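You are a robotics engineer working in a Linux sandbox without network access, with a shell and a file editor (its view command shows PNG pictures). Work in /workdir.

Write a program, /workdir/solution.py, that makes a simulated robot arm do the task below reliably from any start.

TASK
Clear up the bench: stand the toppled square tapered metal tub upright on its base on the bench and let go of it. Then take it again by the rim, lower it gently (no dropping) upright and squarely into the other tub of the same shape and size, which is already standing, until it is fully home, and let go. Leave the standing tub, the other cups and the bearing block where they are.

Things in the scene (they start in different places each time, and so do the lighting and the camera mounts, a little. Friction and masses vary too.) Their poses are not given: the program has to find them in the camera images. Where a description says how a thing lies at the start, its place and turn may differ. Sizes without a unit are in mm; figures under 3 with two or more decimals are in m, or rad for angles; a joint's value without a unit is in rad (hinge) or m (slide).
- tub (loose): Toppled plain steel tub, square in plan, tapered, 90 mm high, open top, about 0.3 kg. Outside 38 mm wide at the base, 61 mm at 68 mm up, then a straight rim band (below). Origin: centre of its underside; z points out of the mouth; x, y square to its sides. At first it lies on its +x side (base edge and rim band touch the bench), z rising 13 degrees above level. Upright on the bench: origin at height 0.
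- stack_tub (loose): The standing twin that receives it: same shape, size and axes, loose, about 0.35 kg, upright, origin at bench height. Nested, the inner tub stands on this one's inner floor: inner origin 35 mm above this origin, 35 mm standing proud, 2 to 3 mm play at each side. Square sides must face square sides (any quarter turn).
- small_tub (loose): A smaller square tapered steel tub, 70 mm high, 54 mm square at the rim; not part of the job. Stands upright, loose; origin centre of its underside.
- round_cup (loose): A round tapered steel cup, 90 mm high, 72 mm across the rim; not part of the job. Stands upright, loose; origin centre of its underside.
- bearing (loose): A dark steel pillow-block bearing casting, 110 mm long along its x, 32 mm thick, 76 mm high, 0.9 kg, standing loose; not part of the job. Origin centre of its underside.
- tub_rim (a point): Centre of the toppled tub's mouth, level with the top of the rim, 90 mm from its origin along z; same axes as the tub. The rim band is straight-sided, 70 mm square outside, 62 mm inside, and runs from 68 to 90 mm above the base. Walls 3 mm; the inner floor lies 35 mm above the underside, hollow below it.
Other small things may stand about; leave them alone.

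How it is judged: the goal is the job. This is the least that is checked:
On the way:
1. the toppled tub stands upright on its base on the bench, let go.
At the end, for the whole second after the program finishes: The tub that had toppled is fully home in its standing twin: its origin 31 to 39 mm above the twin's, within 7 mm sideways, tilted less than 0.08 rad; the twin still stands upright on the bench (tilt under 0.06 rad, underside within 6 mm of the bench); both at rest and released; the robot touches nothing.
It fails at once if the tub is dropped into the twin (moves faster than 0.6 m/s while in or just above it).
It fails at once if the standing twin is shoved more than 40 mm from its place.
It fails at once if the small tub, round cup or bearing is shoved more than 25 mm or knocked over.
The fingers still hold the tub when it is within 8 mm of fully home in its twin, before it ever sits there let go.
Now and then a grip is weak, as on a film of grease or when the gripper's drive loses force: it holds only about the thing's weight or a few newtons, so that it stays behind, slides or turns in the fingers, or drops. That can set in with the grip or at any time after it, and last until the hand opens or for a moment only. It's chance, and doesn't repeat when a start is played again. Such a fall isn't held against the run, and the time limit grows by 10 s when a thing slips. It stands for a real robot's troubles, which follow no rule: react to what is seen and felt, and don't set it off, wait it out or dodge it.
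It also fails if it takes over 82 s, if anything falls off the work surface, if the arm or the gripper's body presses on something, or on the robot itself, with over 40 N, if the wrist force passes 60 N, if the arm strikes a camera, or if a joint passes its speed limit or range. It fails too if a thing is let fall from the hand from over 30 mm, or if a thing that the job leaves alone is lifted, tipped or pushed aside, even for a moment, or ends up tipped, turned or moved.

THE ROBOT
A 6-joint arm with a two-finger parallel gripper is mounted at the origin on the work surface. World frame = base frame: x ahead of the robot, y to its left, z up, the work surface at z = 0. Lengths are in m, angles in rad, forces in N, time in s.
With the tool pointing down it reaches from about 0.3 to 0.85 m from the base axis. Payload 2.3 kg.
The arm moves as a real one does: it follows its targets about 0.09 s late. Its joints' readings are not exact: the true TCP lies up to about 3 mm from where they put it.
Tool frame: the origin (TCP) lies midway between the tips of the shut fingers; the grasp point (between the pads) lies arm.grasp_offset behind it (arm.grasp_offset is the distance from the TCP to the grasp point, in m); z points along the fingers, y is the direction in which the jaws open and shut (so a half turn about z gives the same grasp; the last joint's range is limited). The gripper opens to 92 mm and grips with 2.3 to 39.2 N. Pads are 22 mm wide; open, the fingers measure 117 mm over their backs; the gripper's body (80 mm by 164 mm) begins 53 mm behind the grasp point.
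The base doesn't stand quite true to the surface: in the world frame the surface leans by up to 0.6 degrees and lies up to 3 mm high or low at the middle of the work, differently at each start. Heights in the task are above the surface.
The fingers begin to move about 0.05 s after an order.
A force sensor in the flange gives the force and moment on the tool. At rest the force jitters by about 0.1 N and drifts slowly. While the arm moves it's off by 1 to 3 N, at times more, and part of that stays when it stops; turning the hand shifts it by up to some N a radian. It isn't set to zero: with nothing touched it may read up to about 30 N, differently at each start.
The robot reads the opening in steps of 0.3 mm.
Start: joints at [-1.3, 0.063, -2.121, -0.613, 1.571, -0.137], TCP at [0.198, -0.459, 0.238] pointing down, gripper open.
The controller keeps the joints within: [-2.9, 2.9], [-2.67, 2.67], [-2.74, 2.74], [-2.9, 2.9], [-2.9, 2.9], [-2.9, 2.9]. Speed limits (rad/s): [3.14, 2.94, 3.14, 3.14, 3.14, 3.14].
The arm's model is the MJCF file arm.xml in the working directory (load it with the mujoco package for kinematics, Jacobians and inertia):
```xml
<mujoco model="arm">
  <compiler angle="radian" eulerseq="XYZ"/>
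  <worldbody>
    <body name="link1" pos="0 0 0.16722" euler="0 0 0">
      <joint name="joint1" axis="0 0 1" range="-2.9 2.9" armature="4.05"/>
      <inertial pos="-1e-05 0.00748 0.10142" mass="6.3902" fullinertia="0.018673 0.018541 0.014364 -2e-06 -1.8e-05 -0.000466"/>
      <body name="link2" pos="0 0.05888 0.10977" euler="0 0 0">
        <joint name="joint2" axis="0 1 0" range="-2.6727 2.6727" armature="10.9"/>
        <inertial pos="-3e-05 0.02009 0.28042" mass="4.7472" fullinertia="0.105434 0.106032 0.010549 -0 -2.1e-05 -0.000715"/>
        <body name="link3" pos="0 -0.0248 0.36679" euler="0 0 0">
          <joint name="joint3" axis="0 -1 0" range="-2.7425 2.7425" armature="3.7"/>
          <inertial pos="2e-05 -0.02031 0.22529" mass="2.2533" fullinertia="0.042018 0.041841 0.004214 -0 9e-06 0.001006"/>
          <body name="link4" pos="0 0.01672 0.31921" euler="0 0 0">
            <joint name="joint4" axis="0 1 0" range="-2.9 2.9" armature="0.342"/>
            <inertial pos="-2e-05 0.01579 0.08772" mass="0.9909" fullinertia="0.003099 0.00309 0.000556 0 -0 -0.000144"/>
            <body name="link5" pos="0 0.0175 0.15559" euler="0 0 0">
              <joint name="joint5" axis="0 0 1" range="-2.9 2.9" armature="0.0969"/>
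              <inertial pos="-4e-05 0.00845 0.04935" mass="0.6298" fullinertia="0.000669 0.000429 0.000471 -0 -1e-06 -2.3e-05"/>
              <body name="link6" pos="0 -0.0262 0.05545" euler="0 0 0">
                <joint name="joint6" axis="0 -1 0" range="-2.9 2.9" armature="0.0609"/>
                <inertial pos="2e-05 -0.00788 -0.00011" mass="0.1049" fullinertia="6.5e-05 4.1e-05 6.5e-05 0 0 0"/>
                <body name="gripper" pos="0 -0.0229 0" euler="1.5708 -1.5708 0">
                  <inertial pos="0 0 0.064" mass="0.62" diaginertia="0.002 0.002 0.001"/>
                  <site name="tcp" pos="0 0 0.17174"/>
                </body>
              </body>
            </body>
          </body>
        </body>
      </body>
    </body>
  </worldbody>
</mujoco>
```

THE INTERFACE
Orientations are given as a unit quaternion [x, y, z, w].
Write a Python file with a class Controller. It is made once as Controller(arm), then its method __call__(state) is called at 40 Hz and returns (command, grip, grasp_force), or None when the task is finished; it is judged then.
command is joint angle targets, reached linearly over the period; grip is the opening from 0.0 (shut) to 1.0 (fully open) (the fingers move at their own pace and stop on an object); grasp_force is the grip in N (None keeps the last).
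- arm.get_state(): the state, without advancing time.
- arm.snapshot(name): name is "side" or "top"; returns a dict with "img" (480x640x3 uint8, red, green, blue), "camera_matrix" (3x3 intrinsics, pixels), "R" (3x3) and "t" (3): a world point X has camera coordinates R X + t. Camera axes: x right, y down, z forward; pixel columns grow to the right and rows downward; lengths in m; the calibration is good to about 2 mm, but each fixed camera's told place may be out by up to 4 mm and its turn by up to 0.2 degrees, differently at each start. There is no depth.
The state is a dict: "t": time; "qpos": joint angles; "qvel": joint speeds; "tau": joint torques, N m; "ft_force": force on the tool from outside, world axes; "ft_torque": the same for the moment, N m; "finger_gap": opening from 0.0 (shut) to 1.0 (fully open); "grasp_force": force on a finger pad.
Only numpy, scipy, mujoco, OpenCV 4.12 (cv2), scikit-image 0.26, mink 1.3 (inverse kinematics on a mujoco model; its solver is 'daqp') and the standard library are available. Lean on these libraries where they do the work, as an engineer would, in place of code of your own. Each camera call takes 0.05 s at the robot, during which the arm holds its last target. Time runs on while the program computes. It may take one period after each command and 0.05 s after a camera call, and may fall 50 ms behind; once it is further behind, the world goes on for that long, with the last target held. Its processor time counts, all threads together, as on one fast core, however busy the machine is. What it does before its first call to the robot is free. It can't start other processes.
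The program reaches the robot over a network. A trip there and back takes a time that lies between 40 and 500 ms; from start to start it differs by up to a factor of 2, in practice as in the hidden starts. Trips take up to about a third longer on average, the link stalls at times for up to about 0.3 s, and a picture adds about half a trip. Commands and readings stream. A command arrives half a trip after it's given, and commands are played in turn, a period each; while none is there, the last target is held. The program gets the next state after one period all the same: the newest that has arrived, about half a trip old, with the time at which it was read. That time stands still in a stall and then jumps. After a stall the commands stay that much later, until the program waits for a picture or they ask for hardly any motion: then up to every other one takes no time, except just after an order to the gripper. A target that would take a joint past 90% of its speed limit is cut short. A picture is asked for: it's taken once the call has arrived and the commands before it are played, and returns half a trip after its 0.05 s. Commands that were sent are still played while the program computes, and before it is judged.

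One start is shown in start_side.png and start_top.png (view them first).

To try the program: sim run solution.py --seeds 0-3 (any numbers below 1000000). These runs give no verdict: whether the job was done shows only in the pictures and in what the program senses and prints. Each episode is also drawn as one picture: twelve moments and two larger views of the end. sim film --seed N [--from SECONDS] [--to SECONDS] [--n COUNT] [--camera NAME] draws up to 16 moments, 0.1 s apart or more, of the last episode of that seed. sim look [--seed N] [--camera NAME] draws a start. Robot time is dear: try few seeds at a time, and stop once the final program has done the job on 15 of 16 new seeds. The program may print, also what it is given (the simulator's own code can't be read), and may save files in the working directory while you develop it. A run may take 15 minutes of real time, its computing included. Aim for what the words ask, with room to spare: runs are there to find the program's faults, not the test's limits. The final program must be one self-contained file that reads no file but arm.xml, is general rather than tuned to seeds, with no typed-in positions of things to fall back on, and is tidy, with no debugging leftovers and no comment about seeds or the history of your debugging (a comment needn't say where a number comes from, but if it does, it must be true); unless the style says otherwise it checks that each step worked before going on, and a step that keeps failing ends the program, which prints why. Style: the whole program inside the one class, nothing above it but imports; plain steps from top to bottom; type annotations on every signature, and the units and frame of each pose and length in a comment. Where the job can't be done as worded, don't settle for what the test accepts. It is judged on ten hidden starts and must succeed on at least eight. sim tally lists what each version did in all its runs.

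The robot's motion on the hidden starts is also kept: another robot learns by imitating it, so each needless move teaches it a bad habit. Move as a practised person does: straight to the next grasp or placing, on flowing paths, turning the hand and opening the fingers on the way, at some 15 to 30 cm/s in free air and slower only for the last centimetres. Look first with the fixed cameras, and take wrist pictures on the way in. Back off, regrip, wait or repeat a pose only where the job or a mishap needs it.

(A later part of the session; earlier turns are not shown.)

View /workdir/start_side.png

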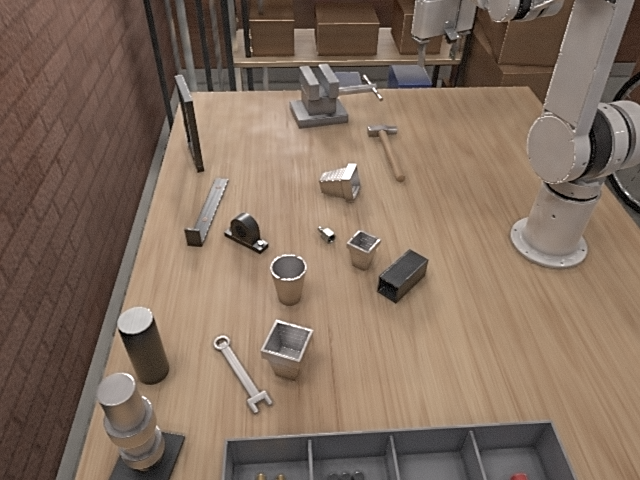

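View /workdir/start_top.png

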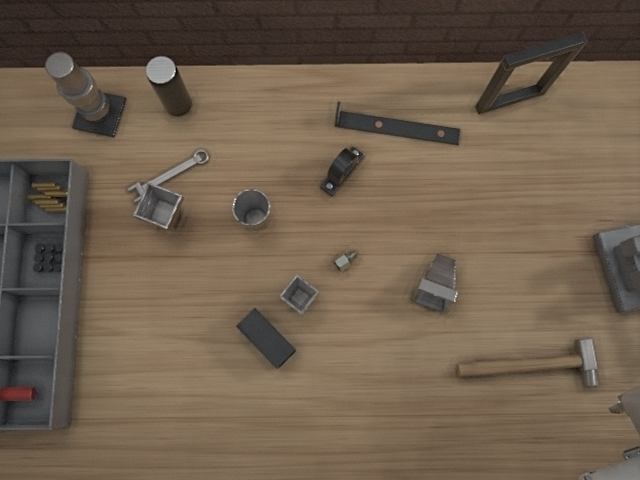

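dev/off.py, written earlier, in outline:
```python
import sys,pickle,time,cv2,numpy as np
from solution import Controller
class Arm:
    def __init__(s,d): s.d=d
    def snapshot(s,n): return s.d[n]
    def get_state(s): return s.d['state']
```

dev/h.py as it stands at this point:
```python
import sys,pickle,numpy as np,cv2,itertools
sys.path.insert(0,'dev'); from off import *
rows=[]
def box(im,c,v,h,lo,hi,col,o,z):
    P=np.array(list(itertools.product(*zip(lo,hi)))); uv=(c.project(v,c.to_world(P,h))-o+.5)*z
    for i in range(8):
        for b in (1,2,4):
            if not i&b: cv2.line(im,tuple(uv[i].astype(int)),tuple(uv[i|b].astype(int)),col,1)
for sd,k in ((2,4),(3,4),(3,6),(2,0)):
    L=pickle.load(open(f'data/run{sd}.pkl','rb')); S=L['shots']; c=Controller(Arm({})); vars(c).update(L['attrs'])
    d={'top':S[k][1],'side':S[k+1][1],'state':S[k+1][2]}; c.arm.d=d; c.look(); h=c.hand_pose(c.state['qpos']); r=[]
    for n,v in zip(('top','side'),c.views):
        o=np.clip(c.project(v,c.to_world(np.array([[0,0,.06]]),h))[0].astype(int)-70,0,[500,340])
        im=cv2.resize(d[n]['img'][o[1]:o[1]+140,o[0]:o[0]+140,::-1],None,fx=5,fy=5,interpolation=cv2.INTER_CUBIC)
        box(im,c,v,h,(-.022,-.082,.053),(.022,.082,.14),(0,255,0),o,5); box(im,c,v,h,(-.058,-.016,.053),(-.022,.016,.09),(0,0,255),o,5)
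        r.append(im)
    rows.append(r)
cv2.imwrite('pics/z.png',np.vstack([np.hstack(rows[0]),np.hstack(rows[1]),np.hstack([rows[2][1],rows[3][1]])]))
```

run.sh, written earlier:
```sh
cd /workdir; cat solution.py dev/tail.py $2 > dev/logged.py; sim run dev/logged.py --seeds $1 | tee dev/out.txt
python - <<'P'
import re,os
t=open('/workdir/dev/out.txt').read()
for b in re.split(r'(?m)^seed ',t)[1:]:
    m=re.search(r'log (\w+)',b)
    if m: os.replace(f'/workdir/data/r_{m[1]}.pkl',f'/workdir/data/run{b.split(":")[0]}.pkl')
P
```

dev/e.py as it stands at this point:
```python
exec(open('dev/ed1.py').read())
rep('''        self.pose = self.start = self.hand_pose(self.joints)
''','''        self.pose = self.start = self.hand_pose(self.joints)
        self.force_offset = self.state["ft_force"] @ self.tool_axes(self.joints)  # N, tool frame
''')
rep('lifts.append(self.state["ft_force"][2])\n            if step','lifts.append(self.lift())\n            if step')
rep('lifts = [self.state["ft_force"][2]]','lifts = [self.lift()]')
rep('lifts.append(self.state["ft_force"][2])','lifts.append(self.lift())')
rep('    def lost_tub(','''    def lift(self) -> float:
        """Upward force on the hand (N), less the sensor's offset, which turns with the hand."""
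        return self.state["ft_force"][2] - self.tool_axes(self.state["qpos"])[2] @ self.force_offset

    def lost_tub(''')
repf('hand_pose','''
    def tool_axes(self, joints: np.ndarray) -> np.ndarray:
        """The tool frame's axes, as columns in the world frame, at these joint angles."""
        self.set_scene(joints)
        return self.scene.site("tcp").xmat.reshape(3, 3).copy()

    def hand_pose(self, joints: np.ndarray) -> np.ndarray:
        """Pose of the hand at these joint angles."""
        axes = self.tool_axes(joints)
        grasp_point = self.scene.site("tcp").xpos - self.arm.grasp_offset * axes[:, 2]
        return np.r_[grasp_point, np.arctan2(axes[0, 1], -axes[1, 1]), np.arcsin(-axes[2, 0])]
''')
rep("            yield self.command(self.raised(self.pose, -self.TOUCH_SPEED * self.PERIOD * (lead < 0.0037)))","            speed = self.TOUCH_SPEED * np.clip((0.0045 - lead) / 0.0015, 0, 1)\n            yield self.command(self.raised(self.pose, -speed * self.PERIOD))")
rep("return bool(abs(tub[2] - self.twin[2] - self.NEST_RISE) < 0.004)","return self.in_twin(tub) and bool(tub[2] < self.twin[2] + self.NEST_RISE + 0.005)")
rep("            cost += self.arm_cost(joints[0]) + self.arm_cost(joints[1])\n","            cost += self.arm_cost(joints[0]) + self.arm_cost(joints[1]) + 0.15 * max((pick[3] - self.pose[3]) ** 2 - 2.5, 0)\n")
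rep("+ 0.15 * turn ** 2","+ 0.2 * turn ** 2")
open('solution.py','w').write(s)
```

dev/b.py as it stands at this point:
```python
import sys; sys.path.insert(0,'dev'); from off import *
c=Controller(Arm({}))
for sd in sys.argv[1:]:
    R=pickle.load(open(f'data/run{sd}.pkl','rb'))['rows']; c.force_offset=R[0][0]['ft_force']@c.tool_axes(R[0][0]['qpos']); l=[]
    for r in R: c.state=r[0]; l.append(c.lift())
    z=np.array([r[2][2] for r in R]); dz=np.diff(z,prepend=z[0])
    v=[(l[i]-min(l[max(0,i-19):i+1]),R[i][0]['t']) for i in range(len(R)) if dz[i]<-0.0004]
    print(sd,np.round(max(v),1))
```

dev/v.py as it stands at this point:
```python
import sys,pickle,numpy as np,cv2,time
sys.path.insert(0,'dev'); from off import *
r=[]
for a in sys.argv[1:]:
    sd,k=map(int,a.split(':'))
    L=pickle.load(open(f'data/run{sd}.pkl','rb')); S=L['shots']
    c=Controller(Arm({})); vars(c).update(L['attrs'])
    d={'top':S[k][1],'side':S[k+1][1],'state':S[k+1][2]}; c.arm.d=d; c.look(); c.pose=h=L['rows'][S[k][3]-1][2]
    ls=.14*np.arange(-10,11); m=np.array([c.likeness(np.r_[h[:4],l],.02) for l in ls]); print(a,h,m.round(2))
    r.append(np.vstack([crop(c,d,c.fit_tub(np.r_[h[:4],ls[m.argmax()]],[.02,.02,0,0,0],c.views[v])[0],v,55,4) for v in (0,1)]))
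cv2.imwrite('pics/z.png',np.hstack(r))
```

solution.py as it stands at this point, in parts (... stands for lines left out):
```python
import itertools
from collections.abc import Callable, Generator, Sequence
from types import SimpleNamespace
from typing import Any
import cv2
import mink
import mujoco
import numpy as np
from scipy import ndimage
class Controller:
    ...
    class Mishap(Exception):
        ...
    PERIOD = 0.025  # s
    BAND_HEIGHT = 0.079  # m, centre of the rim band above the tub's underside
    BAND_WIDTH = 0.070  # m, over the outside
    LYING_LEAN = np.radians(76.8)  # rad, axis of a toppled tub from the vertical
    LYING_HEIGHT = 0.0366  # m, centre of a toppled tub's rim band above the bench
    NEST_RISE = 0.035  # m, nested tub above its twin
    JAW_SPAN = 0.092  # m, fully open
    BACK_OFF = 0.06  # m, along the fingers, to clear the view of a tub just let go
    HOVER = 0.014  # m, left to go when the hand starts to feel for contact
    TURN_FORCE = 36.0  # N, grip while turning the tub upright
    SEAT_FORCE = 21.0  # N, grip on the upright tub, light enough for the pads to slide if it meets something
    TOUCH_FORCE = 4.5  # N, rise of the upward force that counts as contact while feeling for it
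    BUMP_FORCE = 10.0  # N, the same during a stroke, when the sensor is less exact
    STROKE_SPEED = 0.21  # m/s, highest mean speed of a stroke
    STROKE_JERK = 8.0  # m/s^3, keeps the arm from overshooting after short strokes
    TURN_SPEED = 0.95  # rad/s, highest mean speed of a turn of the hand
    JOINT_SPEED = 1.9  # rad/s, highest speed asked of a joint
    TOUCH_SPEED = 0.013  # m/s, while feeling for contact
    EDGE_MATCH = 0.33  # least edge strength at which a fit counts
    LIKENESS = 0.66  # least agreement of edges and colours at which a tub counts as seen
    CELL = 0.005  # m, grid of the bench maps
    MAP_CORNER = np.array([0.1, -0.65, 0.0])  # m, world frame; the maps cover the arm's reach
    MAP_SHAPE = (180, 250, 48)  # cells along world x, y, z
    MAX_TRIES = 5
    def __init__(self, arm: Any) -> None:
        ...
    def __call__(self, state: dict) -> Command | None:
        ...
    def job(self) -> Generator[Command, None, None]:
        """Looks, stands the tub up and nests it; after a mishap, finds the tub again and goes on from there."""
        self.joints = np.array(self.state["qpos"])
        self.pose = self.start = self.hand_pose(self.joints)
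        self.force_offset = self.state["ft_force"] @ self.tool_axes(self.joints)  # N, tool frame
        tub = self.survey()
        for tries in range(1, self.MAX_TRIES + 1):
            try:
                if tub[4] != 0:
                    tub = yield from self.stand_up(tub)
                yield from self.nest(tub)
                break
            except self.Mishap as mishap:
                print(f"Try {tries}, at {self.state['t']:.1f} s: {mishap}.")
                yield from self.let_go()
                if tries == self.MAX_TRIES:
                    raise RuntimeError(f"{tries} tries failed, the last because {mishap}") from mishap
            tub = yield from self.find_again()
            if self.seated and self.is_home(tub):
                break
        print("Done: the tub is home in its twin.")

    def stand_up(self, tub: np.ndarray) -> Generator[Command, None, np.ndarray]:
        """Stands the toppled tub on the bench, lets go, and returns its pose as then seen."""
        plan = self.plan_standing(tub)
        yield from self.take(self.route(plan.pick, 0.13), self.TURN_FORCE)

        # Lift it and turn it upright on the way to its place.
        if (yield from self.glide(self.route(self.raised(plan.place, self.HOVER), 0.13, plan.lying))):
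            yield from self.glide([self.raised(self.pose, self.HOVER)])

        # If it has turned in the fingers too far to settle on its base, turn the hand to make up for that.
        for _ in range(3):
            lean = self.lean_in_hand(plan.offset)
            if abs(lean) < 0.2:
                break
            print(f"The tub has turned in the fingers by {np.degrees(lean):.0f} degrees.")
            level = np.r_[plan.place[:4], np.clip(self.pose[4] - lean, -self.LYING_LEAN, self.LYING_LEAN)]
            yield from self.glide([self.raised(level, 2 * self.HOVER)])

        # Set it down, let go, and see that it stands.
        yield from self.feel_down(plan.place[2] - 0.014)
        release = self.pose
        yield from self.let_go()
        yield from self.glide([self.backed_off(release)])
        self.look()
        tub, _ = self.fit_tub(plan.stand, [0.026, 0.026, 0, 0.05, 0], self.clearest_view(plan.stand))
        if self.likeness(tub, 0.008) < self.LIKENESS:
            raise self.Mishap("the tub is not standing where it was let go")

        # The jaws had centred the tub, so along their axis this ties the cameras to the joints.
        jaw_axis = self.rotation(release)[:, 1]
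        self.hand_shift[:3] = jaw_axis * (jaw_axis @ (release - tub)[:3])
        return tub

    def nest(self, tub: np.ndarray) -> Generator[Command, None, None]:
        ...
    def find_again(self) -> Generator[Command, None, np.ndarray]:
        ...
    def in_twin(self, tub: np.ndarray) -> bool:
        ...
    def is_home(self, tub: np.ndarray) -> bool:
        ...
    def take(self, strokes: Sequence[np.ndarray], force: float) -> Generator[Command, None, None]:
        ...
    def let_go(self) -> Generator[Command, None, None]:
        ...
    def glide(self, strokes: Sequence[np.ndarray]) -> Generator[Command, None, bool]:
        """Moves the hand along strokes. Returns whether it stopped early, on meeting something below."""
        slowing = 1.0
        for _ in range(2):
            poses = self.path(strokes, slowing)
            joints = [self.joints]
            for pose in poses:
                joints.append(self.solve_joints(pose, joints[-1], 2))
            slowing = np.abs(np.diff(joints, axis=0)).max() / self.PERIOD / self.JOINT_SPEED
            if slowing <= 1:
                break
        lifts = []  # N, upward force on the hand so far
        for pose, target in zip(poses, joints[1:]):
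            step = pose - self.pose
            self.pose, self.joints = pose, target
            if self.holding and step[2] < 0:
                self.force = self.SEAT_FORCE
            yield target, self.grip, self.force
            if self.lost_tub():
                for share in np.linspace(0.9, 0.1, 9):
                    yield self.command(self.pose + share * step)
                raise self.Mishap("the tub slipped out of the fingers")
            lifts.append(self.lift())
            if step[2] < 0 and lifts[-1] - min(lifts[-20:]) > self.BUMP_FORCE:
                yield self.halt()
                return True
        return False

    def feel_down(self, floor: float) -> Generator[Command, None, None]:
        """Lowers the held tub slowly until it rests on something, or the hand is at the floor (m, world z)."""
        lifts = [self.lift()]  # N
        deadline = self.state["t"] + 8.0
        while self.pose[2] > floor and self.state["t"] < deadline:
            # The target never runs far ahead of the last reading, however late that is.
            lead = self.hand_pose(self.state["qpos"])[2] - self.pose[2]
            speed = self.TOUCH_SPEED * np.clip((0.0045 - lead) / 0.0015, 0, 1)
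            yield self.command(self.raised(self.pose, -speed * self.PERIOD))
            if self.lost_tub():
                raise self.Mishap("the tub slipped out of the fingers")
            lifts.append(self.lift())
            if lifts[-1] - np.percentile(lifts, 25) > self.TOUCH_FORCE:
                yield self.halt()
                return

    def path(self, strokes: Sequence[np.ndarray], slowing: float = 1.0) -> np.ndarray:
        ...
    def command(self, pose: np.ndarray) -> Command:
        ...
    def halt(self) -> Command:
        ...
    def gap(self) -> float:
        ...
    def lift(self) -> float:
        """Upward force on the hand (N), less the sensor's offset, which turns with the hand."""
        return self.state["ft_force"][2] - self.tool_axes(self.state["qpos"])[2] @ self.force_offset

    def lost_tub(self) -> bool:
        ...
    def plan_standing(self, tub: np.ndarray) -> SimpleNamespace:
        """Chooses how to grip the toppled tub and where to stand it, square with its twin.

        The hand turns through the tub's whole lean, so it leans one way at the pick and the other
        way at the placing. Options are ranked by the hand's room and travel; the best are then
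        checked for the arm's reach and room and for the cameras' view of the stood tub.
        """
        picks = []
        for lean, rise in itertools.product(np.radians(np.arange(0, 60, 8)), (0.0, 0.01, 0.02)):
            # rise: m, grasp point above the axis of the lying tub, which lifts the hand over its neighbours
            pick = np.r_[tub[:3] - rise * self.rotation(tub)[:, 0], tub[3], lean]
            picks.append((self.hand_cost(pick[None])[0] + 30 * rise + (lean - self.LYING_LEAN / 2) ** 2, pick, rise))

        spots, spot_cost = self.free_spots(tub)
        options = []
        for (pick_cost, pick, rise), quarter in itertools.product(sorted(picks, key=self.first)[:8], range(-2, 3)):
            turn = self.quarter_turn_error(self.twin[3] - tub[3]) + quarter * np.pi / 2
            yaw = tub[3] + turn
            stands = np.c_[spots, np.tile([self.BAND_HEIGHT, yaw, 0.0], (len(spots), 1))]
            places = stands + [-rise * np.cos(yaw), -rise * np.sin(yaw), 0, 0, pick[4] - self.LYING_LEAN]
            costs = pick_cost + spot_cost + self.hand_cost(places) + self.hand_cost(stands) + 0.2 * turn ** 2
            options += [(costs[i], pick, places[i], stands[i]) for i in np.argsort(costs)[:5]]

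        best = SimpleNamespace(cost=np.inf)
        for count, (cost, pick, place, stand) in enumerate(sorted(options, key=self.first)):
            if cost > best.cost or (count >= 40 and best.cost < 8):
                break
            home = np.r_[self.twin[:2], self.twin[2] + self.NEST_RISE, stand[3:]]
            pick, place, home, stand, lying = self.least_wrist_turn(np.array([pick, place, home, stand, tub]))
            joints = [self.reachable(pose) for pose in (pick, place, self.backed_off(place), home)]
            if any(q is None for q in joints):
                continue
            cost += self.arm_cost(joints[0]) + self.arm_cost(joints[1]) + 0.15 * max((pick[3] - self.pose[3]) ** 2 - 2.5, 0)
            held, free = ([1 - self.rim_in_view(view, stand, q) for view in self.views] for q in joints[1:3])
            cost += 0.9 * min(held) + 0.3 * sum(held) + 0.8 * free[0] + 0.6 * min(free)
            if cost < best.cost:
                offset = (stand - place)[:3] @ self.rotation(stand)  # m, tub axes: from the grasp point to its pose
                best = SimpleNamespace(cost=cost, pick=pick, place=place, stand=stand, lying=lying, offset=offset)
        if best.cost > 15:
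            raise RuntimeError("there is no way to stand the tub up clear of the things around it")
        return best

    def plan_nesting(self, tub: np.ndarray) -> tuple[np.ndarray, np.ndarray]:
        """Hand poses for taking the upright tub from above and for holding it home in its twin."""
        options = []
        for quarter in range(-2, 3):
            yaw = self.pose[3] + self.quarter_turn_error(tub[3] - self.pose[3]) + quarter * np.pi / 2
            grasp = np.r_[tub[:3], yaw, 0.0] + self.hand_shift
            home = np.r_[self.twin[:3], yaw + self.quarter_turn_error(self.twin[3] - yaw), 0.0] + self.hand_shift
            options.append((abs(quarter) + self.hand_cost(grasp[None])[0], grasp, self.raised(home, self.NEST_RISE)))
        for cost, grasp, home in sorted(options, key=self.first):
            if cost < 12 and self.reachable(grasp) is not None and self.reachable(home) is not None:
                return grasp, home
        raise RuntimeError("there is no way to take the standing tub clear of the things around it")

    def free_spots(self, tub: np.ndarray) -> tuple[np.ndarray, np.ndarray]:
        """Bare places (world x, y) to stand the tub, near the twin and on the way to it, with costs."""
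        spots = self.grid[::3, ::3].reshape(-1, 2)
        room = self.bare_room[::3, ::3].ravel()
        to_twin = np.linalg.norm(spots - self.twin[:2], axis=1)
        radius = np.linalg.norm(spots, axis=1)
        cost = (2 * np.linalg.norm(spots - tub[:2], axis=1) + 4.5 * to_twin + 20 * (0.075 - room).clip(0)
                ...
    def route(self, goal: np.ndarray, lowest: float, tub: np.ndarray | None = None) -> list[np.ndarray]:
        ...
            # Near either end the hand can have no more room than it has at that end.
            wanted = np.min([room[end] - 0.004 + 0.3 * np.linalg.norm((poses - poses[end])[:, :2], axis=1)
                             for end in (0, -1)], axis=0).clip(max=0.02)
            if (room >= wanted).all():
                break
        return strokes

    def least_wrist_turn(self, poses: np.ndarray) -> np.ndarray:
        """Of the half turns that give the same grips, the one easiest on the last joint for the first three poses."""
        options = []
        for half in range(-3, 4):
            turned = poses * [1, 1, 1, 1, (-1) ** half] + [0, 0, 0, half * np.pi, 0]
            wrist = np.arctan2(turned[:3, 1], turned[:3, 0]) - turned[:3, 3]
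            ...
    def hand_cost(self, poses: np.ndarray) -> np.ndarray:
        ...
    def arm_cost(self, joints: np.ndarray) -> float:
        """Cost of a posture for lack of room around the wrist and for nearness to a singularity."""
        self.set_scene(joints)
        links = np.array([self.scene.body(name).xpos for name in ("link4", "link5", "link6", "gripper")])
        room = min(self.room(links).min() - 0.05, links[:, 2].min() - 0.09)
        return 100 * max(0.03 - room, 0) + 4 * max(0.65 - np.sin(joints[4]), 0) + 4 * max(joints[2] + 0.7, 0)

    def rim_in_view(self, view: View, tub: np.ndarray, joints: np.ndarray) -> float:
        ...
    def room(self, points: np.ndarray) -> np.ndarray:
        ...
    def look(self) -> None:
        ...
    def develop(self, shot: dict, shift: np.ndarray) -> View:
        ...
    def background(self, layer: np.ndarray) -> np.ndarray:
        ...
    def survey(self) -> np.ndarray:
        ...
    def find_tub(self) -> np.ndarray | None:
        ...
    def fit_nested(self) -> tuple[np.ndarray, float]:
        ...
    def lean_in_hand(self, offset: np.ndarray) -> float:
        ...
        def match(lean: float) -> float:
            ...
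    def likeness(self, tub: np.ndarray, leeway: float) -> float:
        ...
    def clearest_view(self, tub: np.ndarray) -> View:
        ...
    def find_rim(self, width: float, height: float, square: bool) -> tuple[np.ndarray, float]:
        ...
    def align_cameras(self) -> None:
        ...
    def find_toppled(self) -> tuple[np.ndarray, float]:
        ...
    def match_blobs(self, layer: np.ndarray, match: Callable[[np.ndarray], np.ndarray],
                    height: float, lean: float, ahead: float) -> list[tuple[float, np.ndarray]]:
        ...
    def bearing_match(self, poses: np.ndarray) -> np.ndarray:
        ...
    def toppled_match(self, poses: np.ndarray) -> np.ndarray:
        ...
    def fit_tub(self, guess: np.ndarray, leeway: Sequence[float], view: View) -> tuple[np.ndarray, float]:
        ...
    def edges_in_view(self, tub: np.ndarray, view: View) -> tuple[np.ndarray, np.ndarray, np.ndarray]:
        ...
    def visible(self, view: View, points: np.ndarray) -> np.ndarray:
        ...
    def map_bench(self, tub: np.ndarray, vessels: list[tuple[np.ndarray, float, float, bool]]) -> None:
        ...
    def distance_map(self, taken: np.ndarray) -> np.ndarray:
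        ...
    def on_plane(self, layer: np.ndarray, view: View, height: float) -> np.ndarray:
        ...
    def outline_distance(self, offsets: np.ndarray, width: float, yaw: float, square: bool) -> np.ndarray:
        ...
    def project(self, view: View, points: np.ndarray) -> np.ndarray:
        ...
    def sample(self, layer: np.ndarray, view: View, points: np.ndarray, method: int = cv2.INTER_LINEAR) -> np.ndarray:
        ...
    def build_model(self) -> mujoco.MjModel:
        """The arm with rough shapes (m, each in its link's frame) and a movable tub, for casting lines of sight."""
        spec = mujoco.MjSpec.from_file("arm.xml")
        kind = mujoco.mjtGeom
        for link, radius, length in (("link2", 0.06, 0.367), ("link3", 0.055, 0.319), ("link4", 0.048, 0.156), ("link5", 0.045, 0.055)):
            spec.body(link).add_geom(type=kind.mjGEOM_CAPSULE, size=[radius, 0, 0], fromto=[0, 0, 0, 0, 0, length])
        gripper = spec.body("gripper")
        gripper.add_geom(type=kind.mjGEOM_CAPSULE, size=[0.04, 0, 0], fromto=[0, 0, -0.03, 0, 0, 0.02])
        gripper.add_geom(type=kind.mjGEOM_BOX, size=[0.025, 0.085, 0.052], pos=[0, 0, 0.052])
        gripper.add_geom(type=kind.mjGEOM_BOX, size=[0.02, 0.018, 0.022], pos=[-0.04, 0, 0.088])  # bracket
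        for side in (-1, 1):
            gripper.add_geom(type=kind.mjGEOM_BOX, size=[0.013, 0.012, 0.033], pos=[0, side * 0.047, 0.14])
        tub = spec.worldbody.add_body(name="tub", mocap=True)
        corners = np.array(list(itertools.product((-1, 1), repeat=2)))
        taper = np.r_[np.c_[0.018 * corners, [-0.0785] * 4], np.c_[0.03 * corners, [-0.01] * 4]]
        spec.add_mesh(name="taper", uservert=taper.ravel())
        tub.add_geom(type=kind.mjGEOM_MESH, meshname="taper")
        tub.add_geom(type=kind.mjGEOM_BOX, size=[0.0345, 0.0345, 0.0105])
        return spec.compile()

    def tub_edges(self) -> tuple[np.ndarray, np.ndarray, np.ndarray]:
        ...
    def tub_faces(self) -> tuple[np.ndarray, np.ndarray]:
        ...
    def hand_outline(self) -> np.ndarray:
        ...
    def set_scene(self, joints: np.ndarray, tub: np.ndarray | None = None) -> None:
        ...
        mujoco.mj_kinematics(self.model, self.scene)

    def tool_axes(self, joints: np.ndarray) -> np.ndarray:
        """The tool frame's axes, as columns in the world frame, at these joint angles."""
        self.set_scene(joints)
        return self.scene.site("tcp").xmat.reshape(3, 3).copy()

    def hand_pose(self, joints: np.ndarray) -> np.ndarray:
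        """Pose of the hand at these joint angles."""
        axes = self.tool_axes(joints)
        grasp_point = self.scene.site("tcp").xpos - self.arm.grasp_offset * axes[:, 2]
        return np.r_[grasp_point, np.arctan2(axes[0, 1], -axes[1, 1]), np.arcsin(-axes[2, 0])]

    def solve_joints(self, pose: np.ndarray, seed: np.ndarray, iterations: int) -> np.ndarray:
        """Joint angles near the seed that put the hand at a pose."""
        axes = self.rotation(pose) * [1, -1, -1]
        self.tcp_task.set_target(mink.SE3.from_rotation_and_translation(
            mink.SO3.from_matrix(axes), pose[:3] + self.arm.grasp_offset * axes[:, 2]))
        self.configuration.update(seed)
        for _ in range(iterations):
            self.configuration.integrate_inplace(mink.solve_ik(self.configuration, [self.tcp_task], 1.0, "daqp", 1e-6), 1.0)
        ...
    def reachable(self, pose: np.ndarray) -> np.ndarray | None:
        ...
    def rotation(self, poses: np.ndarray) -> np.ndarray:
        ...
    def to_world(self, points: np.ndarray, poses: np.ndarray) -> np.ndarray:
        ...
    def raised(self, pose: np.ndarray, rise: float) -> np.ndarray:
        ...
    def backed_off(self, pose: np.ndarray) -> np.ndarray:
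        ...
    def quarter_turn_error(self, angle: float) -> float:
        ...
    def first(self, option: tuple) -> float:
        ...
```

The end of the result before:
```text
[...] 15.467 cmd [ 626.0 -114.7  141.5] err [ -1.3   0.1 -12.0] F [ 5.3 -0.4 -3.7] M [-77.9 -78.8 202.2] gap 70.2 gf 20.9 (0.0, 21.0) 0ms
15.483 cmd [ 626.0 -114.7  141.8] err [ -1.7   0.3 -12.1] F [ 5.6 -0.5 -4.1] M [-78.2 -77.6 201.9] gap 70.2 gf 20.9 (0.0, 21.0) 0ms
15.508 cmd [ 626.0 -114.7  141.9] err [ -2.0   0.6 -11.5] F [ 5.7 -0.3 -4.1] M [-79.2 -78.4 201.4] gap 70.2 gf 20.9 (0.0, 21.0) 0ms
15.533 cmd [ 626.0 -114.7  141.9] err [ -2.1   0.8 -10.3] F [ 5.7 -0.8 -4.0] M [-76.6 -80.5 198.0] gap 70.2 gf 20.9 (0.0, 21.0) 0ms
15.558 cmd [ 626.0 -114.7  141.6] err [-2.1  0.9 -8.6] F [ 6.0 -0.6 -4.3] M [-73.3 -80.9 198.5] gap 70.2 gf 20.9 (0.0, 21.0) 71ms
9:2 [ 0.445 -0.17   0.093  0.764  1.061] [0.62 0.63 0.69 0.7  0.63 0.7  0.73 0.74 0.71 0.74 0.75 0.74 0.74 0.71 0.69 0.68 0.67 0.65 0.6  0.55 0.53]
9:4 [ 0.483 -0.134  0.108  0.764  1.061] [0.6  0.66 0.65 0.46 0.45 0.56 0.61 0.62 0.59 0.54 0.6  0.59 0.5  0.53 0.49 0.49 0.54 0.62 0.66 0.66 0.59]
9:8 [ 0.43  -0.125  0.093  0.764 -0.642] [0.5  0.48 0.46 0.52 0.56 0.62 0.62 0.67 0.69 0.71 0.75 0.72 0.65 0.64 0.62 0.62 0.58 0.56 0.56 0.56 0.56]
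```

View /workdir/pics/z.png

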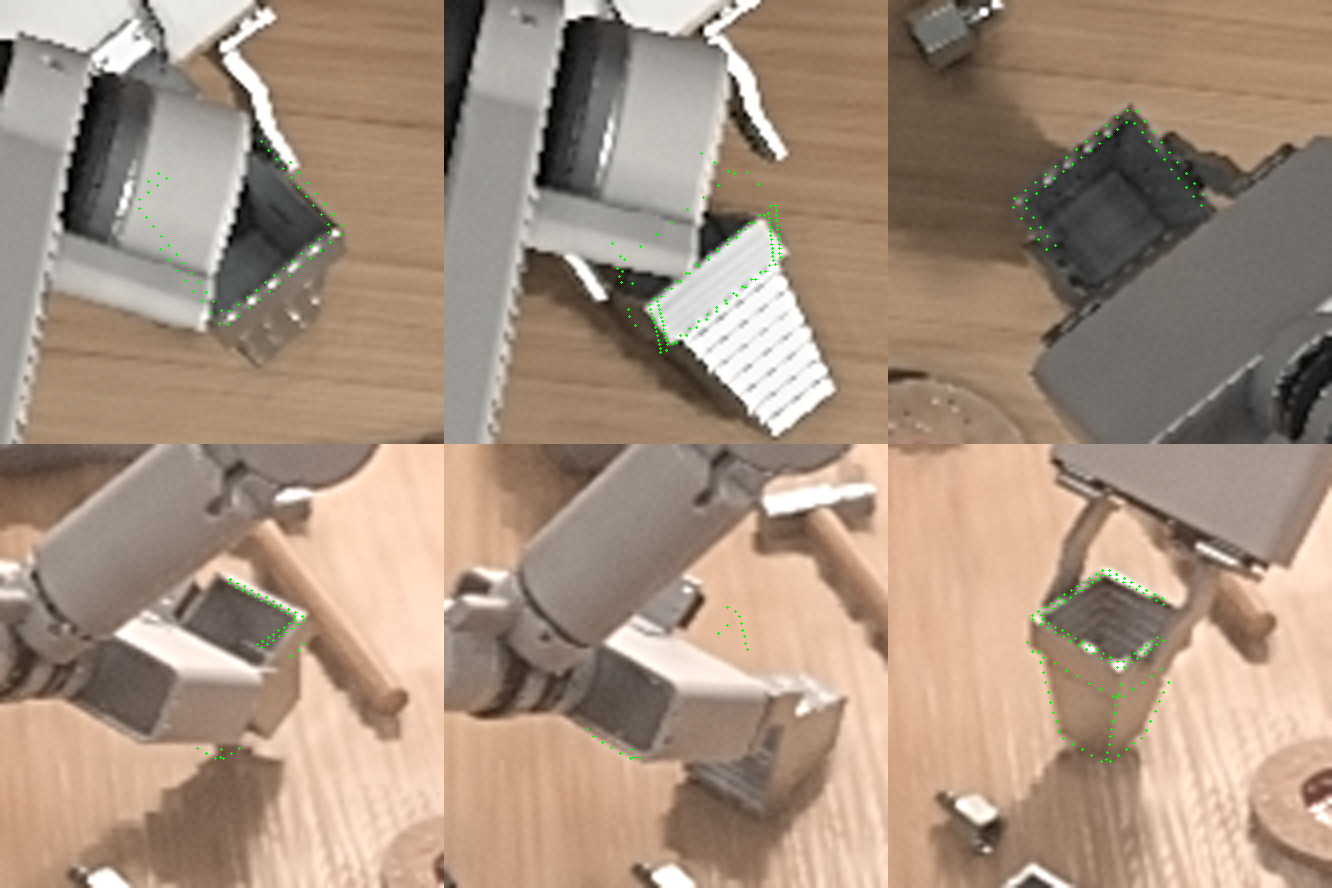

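```bash
cd /workdir; cat > dev/e.py <<'E'
exec(open('dev/ed1.py').read())
rep('''        self.force_offset = self.state["ft_force"] @ self.tool_axes(self.joints)  # N, tool frame\n''','')
repf('lift','@@'); s=s.replace('@@\n\n','')
s=s.replace('self.lift()','self.state["ft_force"][2]')
repf('tool_axes','@@'); s=s.replace('@@\n\n','')
repf('hand_pose','''
    def hand_pose(self, joints: np.ndarray) -> np.ndarray:
        """Pose of the hand at these joint angles."""
        self.set_scene(joints)
        tcp = self.scene.site("tcp")
        axes = tcp.xmat.reshape(3, 3)
        grasp_point = tcp.xpos - self.arm.grasp_offset * axes[:, 2]
        return np.r_[grasp_point, np.arctan2(axes[0, 1], -axes[1, 1]), np.arcsin(-axes[2, 0])]
''')
rep("min(lifts[-20:])","min(lifts[-12:])")
a=s.index("        for link, radius, length in"); b=s.index("        gripper.add_geom(type=kind.mjGEOM_BOX, size=[0.025")
s=s[:a]+'''        for link, radius, ends in (("link2", 0.055, [0, 0.03, 0, 0, 0.03, 0.367]),  # upper arm
                                   ("link3", 0.06, [0, -0.1, 0, 0, 0.07, 0]),  # elbow
                                   ("link3", 0.035, [0, -0.015, 0, 0, -0.015, 0.319]),  # forearm
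                                   ("link4", 0.043, [0, -0.1, 0, 0, 0.035, 0]),  # wrist motor
                                   ("link4", 0.035, [0, 0.0175, 0, 0, 0.0175, 0.2]),  # wrist tube
                                   ("gripper", 0.035, [0, 0, -0.095, 0, 0, 0])):  # last motor and flange
            spec.body(link).add_geom(type=kind.mjGEOM_CYLINDER, size=[radius, 0, 0], fromto=ends)
        gripper = spec.body("gripper")
'''+s[b:]
rep('''        room = min(self.room(links)''','''        links = np.r_[links, [links[0] - 0.07 * self.scene.joint("joint4").xaxis]]  # far end of the wrist motor
        room = min(self.room(links)''')
repf('least_wrist_turn','''
    def easiest_grip(self, poses: np.ndarray) -> np.ndarray:
        """Of the half turns that give the same grips, the nearest that the last joint allows for the first three poses."""
        options = []
        for half in range(-3, 4):
            turned = poses * [1, 1, 1, 1, (-1) ** half] + [0, 0, 0, half * np.pi, 0]
            wrist = np.arctan2(turned[:3, 1], turned[:3, 0]) - turned[:3, 3]  # rad, about the last joint's angle
            options.append((abs(turned[0, 3] - self.pose[3]) + 20 * max(np.abs(wrist).max() - 2.5, 0), turned))
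        return min(options, key=self.first)[1]
''')
rep("self.least_wrist_turn","self.easiest_grip")
rep("""        if (yield from self.glide(self.route(self.raised(plan.place, self.HOVER), 0.13, plan.lying))):
            yield from self.glide([self.raised(self.pose, self.HOVER)])""","""        if (yield from self.glide(self.route(self.raised(plan.place, self.HOVER), 0.13, plan.lying))):
            yield from self.glide([np.r_[plan.place[:2], self.pose[2] + self.HOVER, plan.place[3:]]])""")
open('solution.py','w').write(s)
E
python dev/e.py
sed -i 's/c.force_offset=.*; l=\[\]/l=[]/; s/l.append(c.lift())/l.append(r[0]["ft_force"][2])/; s/i-19/i-11/' dev/b.py; python dev/b.py 0 1 2 3 4 5 6 7 8 9 10
cat > dev/h.py <<'E'
import sys,pickle,numpy as np,cv2,itertools,mujoco
sys.path.insert(0,'dev'); from off import *
rows=[]
for sd,k in ((9,2),(3,6),(8,4)):
    L=pickle.load(open(f'data/run{sd}.pkl','rb')); S=L['shots']; c=Controller(Arm({})); vars(c).update(L['attrs'])
    d={'top':S[k][1],'side':S[k+1][1],'state':S[k+1][2]}; c.arm.d=d; c.look(); c.set_scene(c.state['qpos'],np.array([0,0,-1,0,0.])); r=[]
    for n,v in zip(('top','side'),c.views):
        uv=np.dstack([*np.meshgrid(np.arange(640),np.arange(480)),np.ones((480,640))]).reshape(-1,3)
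        m=(~c.visible(v,v.eye+2*uv@np.linalg.inv(v.matrix).T)).reshape(480,640).astype(np.uint8)
        im=d[n]['img'][...,::-1].copy(); cv2.drawContours(im,cv2.findContours(m,cv2.RETR_LIST,1)[0],-1,(0,255,0),1); r.append(im)
    rows.append(np.hstack(r))
cv2.imwrite('pics/z.png',np.vstack(rows))
E
python dev/h.py; cp pics/z.png pics/y.png; python dev/v.py 9:2;  OMP_NUM_THREADS=1 python dev/off.py 0 12 | grep cost
```

View /workdir/pics/y.png

```text
0 [3.5 2.3]
1 [3.4 1.8]
2 [3.1 1.9]
3 [2.8 2.1]
4 [ 3.3 14. ]
5 [ 3.4 13.5]
6 [3.8 5.7]
7 [ 4.4 14.9]
8 [3.3 2.9]
9 [3.4 2.4]
10 [ 4.6 11.1]
9:2 [ 0.445 -0.17   0.093  0.764  1.061] [0.65 0.67 0.76 0.78 0.67 0.83 0.82 0.81 0.77 0.77 0.78 0.78 0.76 0.71 0.7  0.68 0.68 0.54 0.63 0.59 0.57]
    cost 2.66 pick [ 0.494 -0.301  0.037 -1.983  0.559] place [ 0.61  -0.005  0.079 -1.222 -0.782] room [0.052 0.04 ] h 0.13 d 0.21
    cost 3.32 pick [ 0.637 -0.118  0.056 -0.53   0.279] place [ 0.518 -0.055  0.079  1.48  -1.061] room [0.016 0.092] h 0.13 d 0.12
    cost 1.96 pick [ 0.608 -0.243  0.037 -1.777 -0.559] place [ 0.505 -0.14   0.079 -1.611  0.782] room [0.04  0.087] h 0.13 d 0.31
    cost 2.84 pick [ 0.52  -0.182  0.037 -0.868 -0.279] place [ 0.415 -0.125  0.079 -1.17   1.061] room [0.049 0.065] h 0.13 d 0.47
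    cost 1.72 pick [ 0.613 -0.212  0.037  0.461 -0.419] place [ 0.505 -0.065  0.079 -1.06   0.922] room [0.1   0.074] h 0.13 d 0.12
    cost 2.21 pick [ 0.499 -0.315  0.037 -1.057 -0.279] place [ 0.43  -0.095  0.079 -1.332  1.061] room [0.044 0.046] h 0.13 d 0.30
    cost 1.61 pick [ 0.433 -0.158  0.037 -1.253 -0.419] place [ 0.61  -0.11   0.079 -1.823  0.922] room [0.044 0.04 ] h 0.13 d 0.19
    cost 3.03 pick [ 0.567 -0.164  0.037  0.144 -0.279] place [ 0.46  -0.11   0.079 -0.34   1.061] room [0.043 0.035] h 0.13 d 0.38
    cost 6.45 pick [ 0.571 -0.046  0.056  1.544  0.   ] place [ 0.455 -0.037  0.079 -1.043  1.34 ] room [0.014 0.052] h 0.13 d 0.21
    cost 3.91 pick [ 0.652 -0.288  0.037  1.716 -0.14 ] place [ 0.445 -0.17   0.079  0.764  1.201] room [0.045 0.035] h 0.13 d 0.31
    cost 2.43 pick [ 0.52  -0.329  0.037 -1.164  0.559] place [ 0.58  -0.14   0.079 -1.843 -0.782] room [0.071 0.04 ] h 0.13 d 0.24
    cost 2.20 pick [ 0.454 -0.253  0.037 -1.576 -0.559] place [ 0.445 -0.095  0.079 -2.117  0.782] room [0.047 0.061] h 0.13 d 0.33
```

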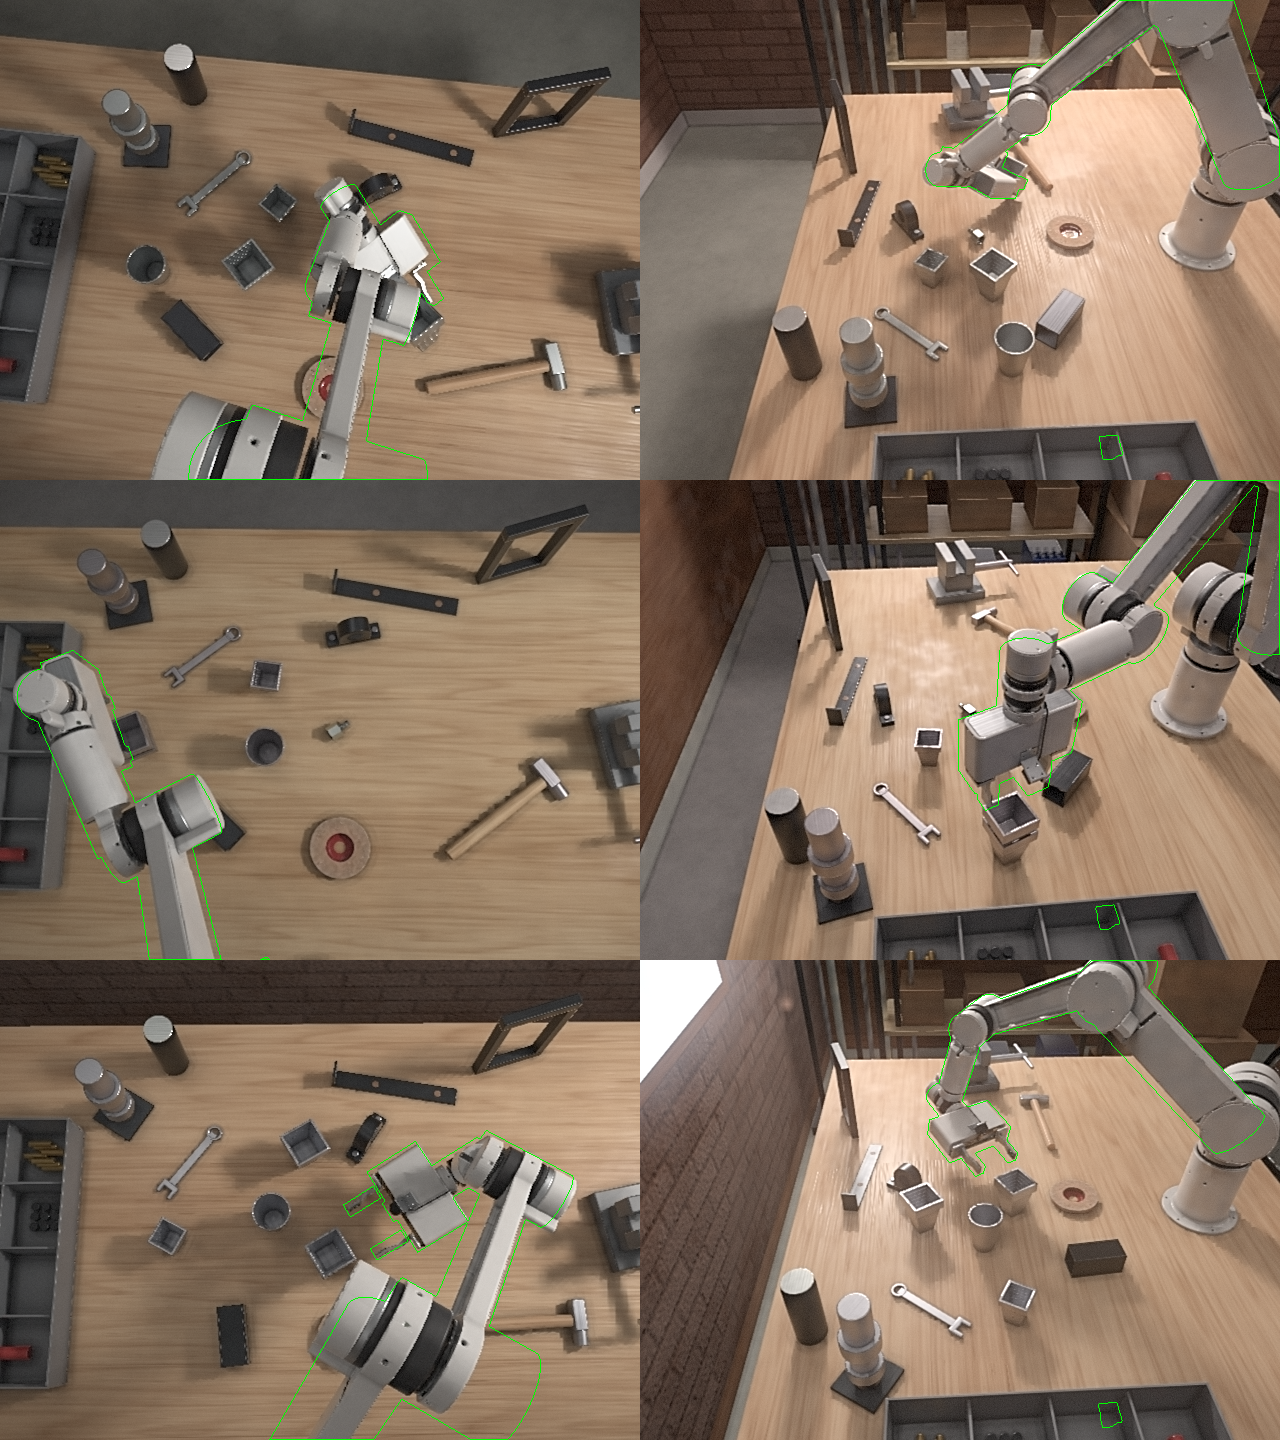

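```bash
cd /workdir; cat > dev/e.py <<'E'
exec(open('dev/ed1.py').read())
rep('0.055, [0, 0.03, 0, 0, 0.03, 0.367]','0.045, [0, 0.05, 0, 0, 0.05, 0.367]')
rep('0.06, [0, -0.1, 0, 0, 0.07, 0]','0.062, [0, -0.035, 0, 0, 0.11, 0]')
rep('0.035, [0, -0.015, 0, 0, -0.015, 0.319]','0.03, [0, -0.018, 0, 0, -0.018, 0.319]')
rep('[0, 0, -0.095, 0, 0, 0]','[0, 0, -0.1, 0, 0, 0]')
a=s.index("        for (pick_cost, pick, rise), quarter in"); b=s.index("            home = np.r_[self.twin[:2], self.twin[2] + self.NEST")
s=s[:a]+'''        for quarter in range(-2, 3):
            turn = self.quarter_turn_error(self.twin[3] - tub[3]) + quarter * np.pi / 2
            yaw = tub[3] + turn
            stands = np.c_[spots, np.tile([self.BAND_HEIGHT, yaw, 0.0], (len(spots), 1))]
            stand_cost = spot_cost + self.hand_cost(stands) + 0.2 * turn ** 2
            choices = []
            for pick_cost, pick, rise in sorted(picks, key=self.first)[:8]:
                places = stands + [-rise * np.cos(yaw), -rise * np.sin(yaw), 0, 0, pick[4] - self.LYING_LEAN]
                costs = pick_cost + stand_cost + self.hand_cost(places)
                choices += [(costs[i], pick, places[i], stands[i]) for i in np.argsort(costs)[:5]]
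            options += sorted(choices, key=self.first)[:20]

        best = SimpleNamespace(cost=np.inf)
        for cost, pick, place, stand in sorted(options, key=self.first):
            if cost > best.cost:
                break
'''+s[b:]
open('solution.py','w').write(s)
E
python dev/e.py; OMP_NUM_THREADS=1 python dev/off.py 0 12 | cut -c1-150;  bash dev/run.sh 9 dev/fA.py; bash dev/run.sh 11 dev/fC.py;  bash dev/run.sh 12 dev/fD.py; bash dev/run.sh 13 dev/fE.py
```

```text
0 T 0.00 0.40 0.23 shift [-2.    -1.333] sc 0.55 0.98 tub top-side [-3.333 -7.333 -1.963] 0.36 0.45
    cost 2.56 pick [ 0.494 -0.299  0.046 -1.983  0.419] place [ 0.607  0.004  0.079 -1.222 -0.922] room [0.076 0.036] h 0.13 d 0.21
1 T 0.00 0.42 0.04 shift [ 2.889 -3.333] sc 0.51 0.99 tub top-side [ 0.    -2.    -0.633] 0.35 0.42
    cost 3.32 pick [ 0.637 -0.118  0.056 -0.53   0.279] place [ 0.518 -0.055  0.079  1.48  -1.061] room [0.016 0.092] h 0.13 d 0.12
2 T 0.00 0.44 0.10 shift [1.111 1.333] sc 0.49 1.00 tub top-side [-1.556 -4.222  0.317] 0.41 0.50
    cost 1.96 pick [ 0.608 -0.243  0.037 -1.777 -0.559] place [ 0.505 -0.14   0.079 -1.611  0.782] room [0.04  0.087] h 0.13 d 0.31
3 T 0.00 0.43 0.04 shift [3.333 5.333] sc 0.47 0.99 tub top-side [ 1.111 -0.889  0.   ] 0.38 0.46
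    cost 2.84 pick [ 0.52  -0.182  0.037 -0.868 -0.279] place [ 0.415 -0.125  0.079 -1.17   1.061] room [0.049 0.065] h 0.13 d 0.47
4 T 0.00 0.43 0.21 shift [ 1.111 -2.889] sc 0.48 0.96 tub top-side [-1.111 -3.111 -0.317] 0.34 0.36
    cost 1.72 pick [ 0.613 -0.212  0.037  0.461 -0.419] place [ 0.505 -0.065  0.079 -1.06   0.922] room [0.1   0.074] h 0.13 d 0.12
5 T 0.00 0.47 0.06 shift [ 0.444 -0.667] sc 0.46 0.95 tub top-side [-4.222 -1.556 -2.28 ] 0.41 0.47
    cost 2.21 pick [ 0.499 -0.315  0.037 -1.057 -0.279] place [ 0.43  -0.095  0.079 -1.332  1.061] room [0.044 0.046] h 0.13 d 0.30
6 T 0.00 0.40 0.06 shift [0.    0.222] sc 0.48 1.00 tub top-side [ 3.111  0.    -1.33 ] 0.37 0.41
    cost 1.61 pick [ 0.433 -0.158  0.037 -1.253 -0.419] place [ 0.61  -0.11   0.079 -1.823  0.922] room [0.044 0.04 ] h 0.13 d 0.19
7 T 0.00 0.39 0.09 shift [ 2.    -1.333] sc 0.50 0.99 tub top-side [-2.    -2.     0.317] 0.40 0.45
    cost 2.59 pick [ 0.567 -0.164  0.037  0.144 -0.279] place [ 0.46  -0.11   0.079 -0.34   1.061] room [0.043 0.035] h 0.13 d 0.38
8 T 0.00 0.40 0.08 shift [-0.444 -3.333] sc 0.54 1.00 tub top-side [1.111 1.778 0.   ] 0.38 0.38
    cost 6.45 pick [ 0.571 -0.046  0.056  1.544  0.   ] place [ 0.455 -0.037  0.079 -1.043  1.34 ] room [0.014 0.052] h 0.13 d 0.21
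9 T 0.00 0.40 0.28 shift [-1.333  6.889] sc 0.56 0.96 tub top-side [-0.222 -6.667 -0.317] 0.34 0.39
    cost 3.12 pick [ 0.652 -0.288  0.037 -1.426  0.698] place [ 0.43  -0.125  0.079  0.764 -0.642] room [0.055 0.059] h 0.13 d 0.27
10 T 0.00 0.38 0.14 shift [5.778 2.222] sc 0.54 1.00 tub top-side [-1.333  0.667  0.   ] 0.40 0.37
    cost 2.43 pick [ 0.52  -0.329  0.037 -1.164  0.559] place [ 0.58  -0.14   0.079 -1.843 -0.782] room [0.071 0.04 ] h 0.13 d 0.24
11 T 0.00 0.40 0.10 shift [10.667  2.889] sc 0.51 1.00 tub top-side [0.444 2.222 0.95 ] 0.45 0.45
    cost 2.20 pick [ 0.454 -0.253  0.037 -1.576 -0.559] place [ 0.445 -0.095  0.079 -2.117  0.782] room [0.047 0.061] h 0.13 d 0.33
seed 9: ran (22.52 s, 1.23 s of it while the program computed)
  peaks (forces smoothed over 0.04 s; joint_speed as a share of its limit): {'wrist_N': 15.12, 'joint_speed': 0.6}
  printed:
    0.3 plan 3.1 [ 0.6519 -0.2881  0.0366 -1.4257  0.6981] [ 0.43   -0.125   0.079   0.7641 -0.6423]
    8.5 like [ 0.43   -0.125   0.093   0.7641  0.    ] 0.61
    The tub has turned in the fingers by -32 degrees.
    9.8 like [ 0.43   -0.125   0.107   0.7641  0.    ] 0.61
    The tub has turned in the fingers by 32 degrees.
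    11.0 like [ 0.43   -0.125   0.107   0.7641  0.    ] 0.61
    The tub has turned in the fingers by -32 degrees.
    13.5 release z 88.7
    14.9 like [ 0.4569 -0.0972  0.079   0.7475  0.    ] 0.84
    14.9 nest [ 0.4579 -0.0983  0.079   0.7475  0.    ] [0.4995 0.1318 0.114  0.7641 0.    ] shift [ 0.001 -0.001]
    19.7 release z 114.7
    21.2 nested [-1.5556  0.     35.4444  5.5556  0.    ] 0.49
    Done: the tub is home in its twin.
    log 6986c7
seed 9 drawn, picture: /workdir/pics/film_27_9.png
1 run
seed 11: stopped at 18.36 s: the force at the wrist passed 60 N (18.36 s, 0.82 s of it while the program computed)
  peaks (forces smoothed over 0.04 s; joint_speed as a share of its limit): {'wrist_N': 60.71, 'joint_speed': 0.56}
  printed:
    0.4 plan 2.2 [ 0.4537 -0.2533  0.0366 -1.5708 -0.5585] [ 0.445  -0.095   0.079  -2.1166  0.7819]
    6.1 like [ 0.445  -0.095   0.093  -2.1166  0.    ] 0.77
    7.3 release z 81.7
    8.8 like [ 0.447  -0.0894  0.079  -2.1222  0.    ] 0.82
    8.8 nest [ 0.448  -0.0901  0.079  -2.1222  0.    ] [ 0.5629  0.2171  0.114  -2.1166  0.    ] shift [ 0.001  -0.0006]
    Try 1, at 12.0 s: the tub slipped out of the fingers.
    12.0 release z 182.2
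    15.7 nested [  5.7778   0.     -15.1111  61.1111   0.    ] 0.39
    15.7 like [0.5001 0.2129 0.0366 1.2634 1.3404] 0.8
    15.7 like [ 0.5196 -0.5376  0.079  -0.0944  0.    ] 0.46
    15.7 plan 12.4 [ 0.4994  0.2107  0.0463 -1.8782 -0.6981] [ 0.5453  0.0762  0.079  -2.0611  0.6423]
seed 11 drawn, picture: /workdir/pics/film_28_11.png
1 run
seed 12: ran (17.34 s, 0.81 s of it while the program computed)
  peaks (forces smoothed over 0.04 s; joint_speed as a share of its limit): {'wrist_N': 56.23, 'joint_speed': 0.59}
  printed:
    0.6 plan 1.8 [ 0.5883 -0.0864  0.0366 -2.1444 -0.2793] [ 0.475  -0.005   0.079  -1.8208  1.0612]
    7.7 like [ 0.475  -0.005   0.093  -1.8208  0.    ] 0.76
    8.7 release z 84.9
    10.5 like [ 0.475  -0.0026  0.079  -1.8208  0.    ] 0.82
    10.5 nest [ 0.4756 -0.0027  0.079  -1.8208  0.    ] [ 0.4751  0.1247  0.114  -1.8208  0.    ] shift [ 0.0006 -0.0001]
    14.1 release z 136.9
    15.9 nested [ 3.3333  0.     33.6667 11.1111  0.    ] 0.44
    Done: the tub is home in its twin.
    log 6e1e55
seed 12 drawn, picture: /workdir/pics/film_29_12.png
1 run
seed 13: ran (28.23 s, 1.02 s of it while the program computed)
  peaks (forces smoothed over 0.04 s; joint_speed as a share of its limit): {'wrist_N': 14.5, 'joint_speed': 0.6}
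  printed:
    0.5 plan 3.6 [ 0.5969 -0.1649  0.0561 -0.5403  0.4189] [ 0.4522 -0.1137  0.079   1.9397 -0.9215]
    9.2 like [ 0.445  -0.095   0.093   1.9397  0.    ] 0.84
    10.3 release z 84.0
    12.0 like [ 0.4457 -0.0941  0.079   1.9452  0.    ] 0.86
    12.0 nest [ 0.4448 -0.0945  0.079   1.9452  0.    ] [0.4936 0.121  0.114  1.9397 0.    ] shift [-0.0009 -0.0003]
    Try 1, at 15.3 s: the tub slipped out of the fingers.
    15.3 release z 194.1
    18.9 nested [-0.2222  0.     -0.6667  5.5556  0.    ] 0.47
    18.9 like [ 0.6468  0.3743  0.0366 -3.2638  1.3404] 0.52
    18.9 like [ 0.4452 -0.0941  0.079   0.3744  0.    ] 0.83
    18.9 nest [ 0.4443 -0.0945  0.079   1.9452  0.    ] [0.4936 0.121  0.114  1.9397 0.    ] shift [-0.0009 -0.0003]
    25.1 release z 115.9
    26.9 nested [ 2.2222  0.     34.7778  0.      0.    ] 0.52
    Done: the tub is home in its twin.
    log 8355d3
seed 13 drawn, picture: /workdir/pics/film_30_13.png
1 run
```

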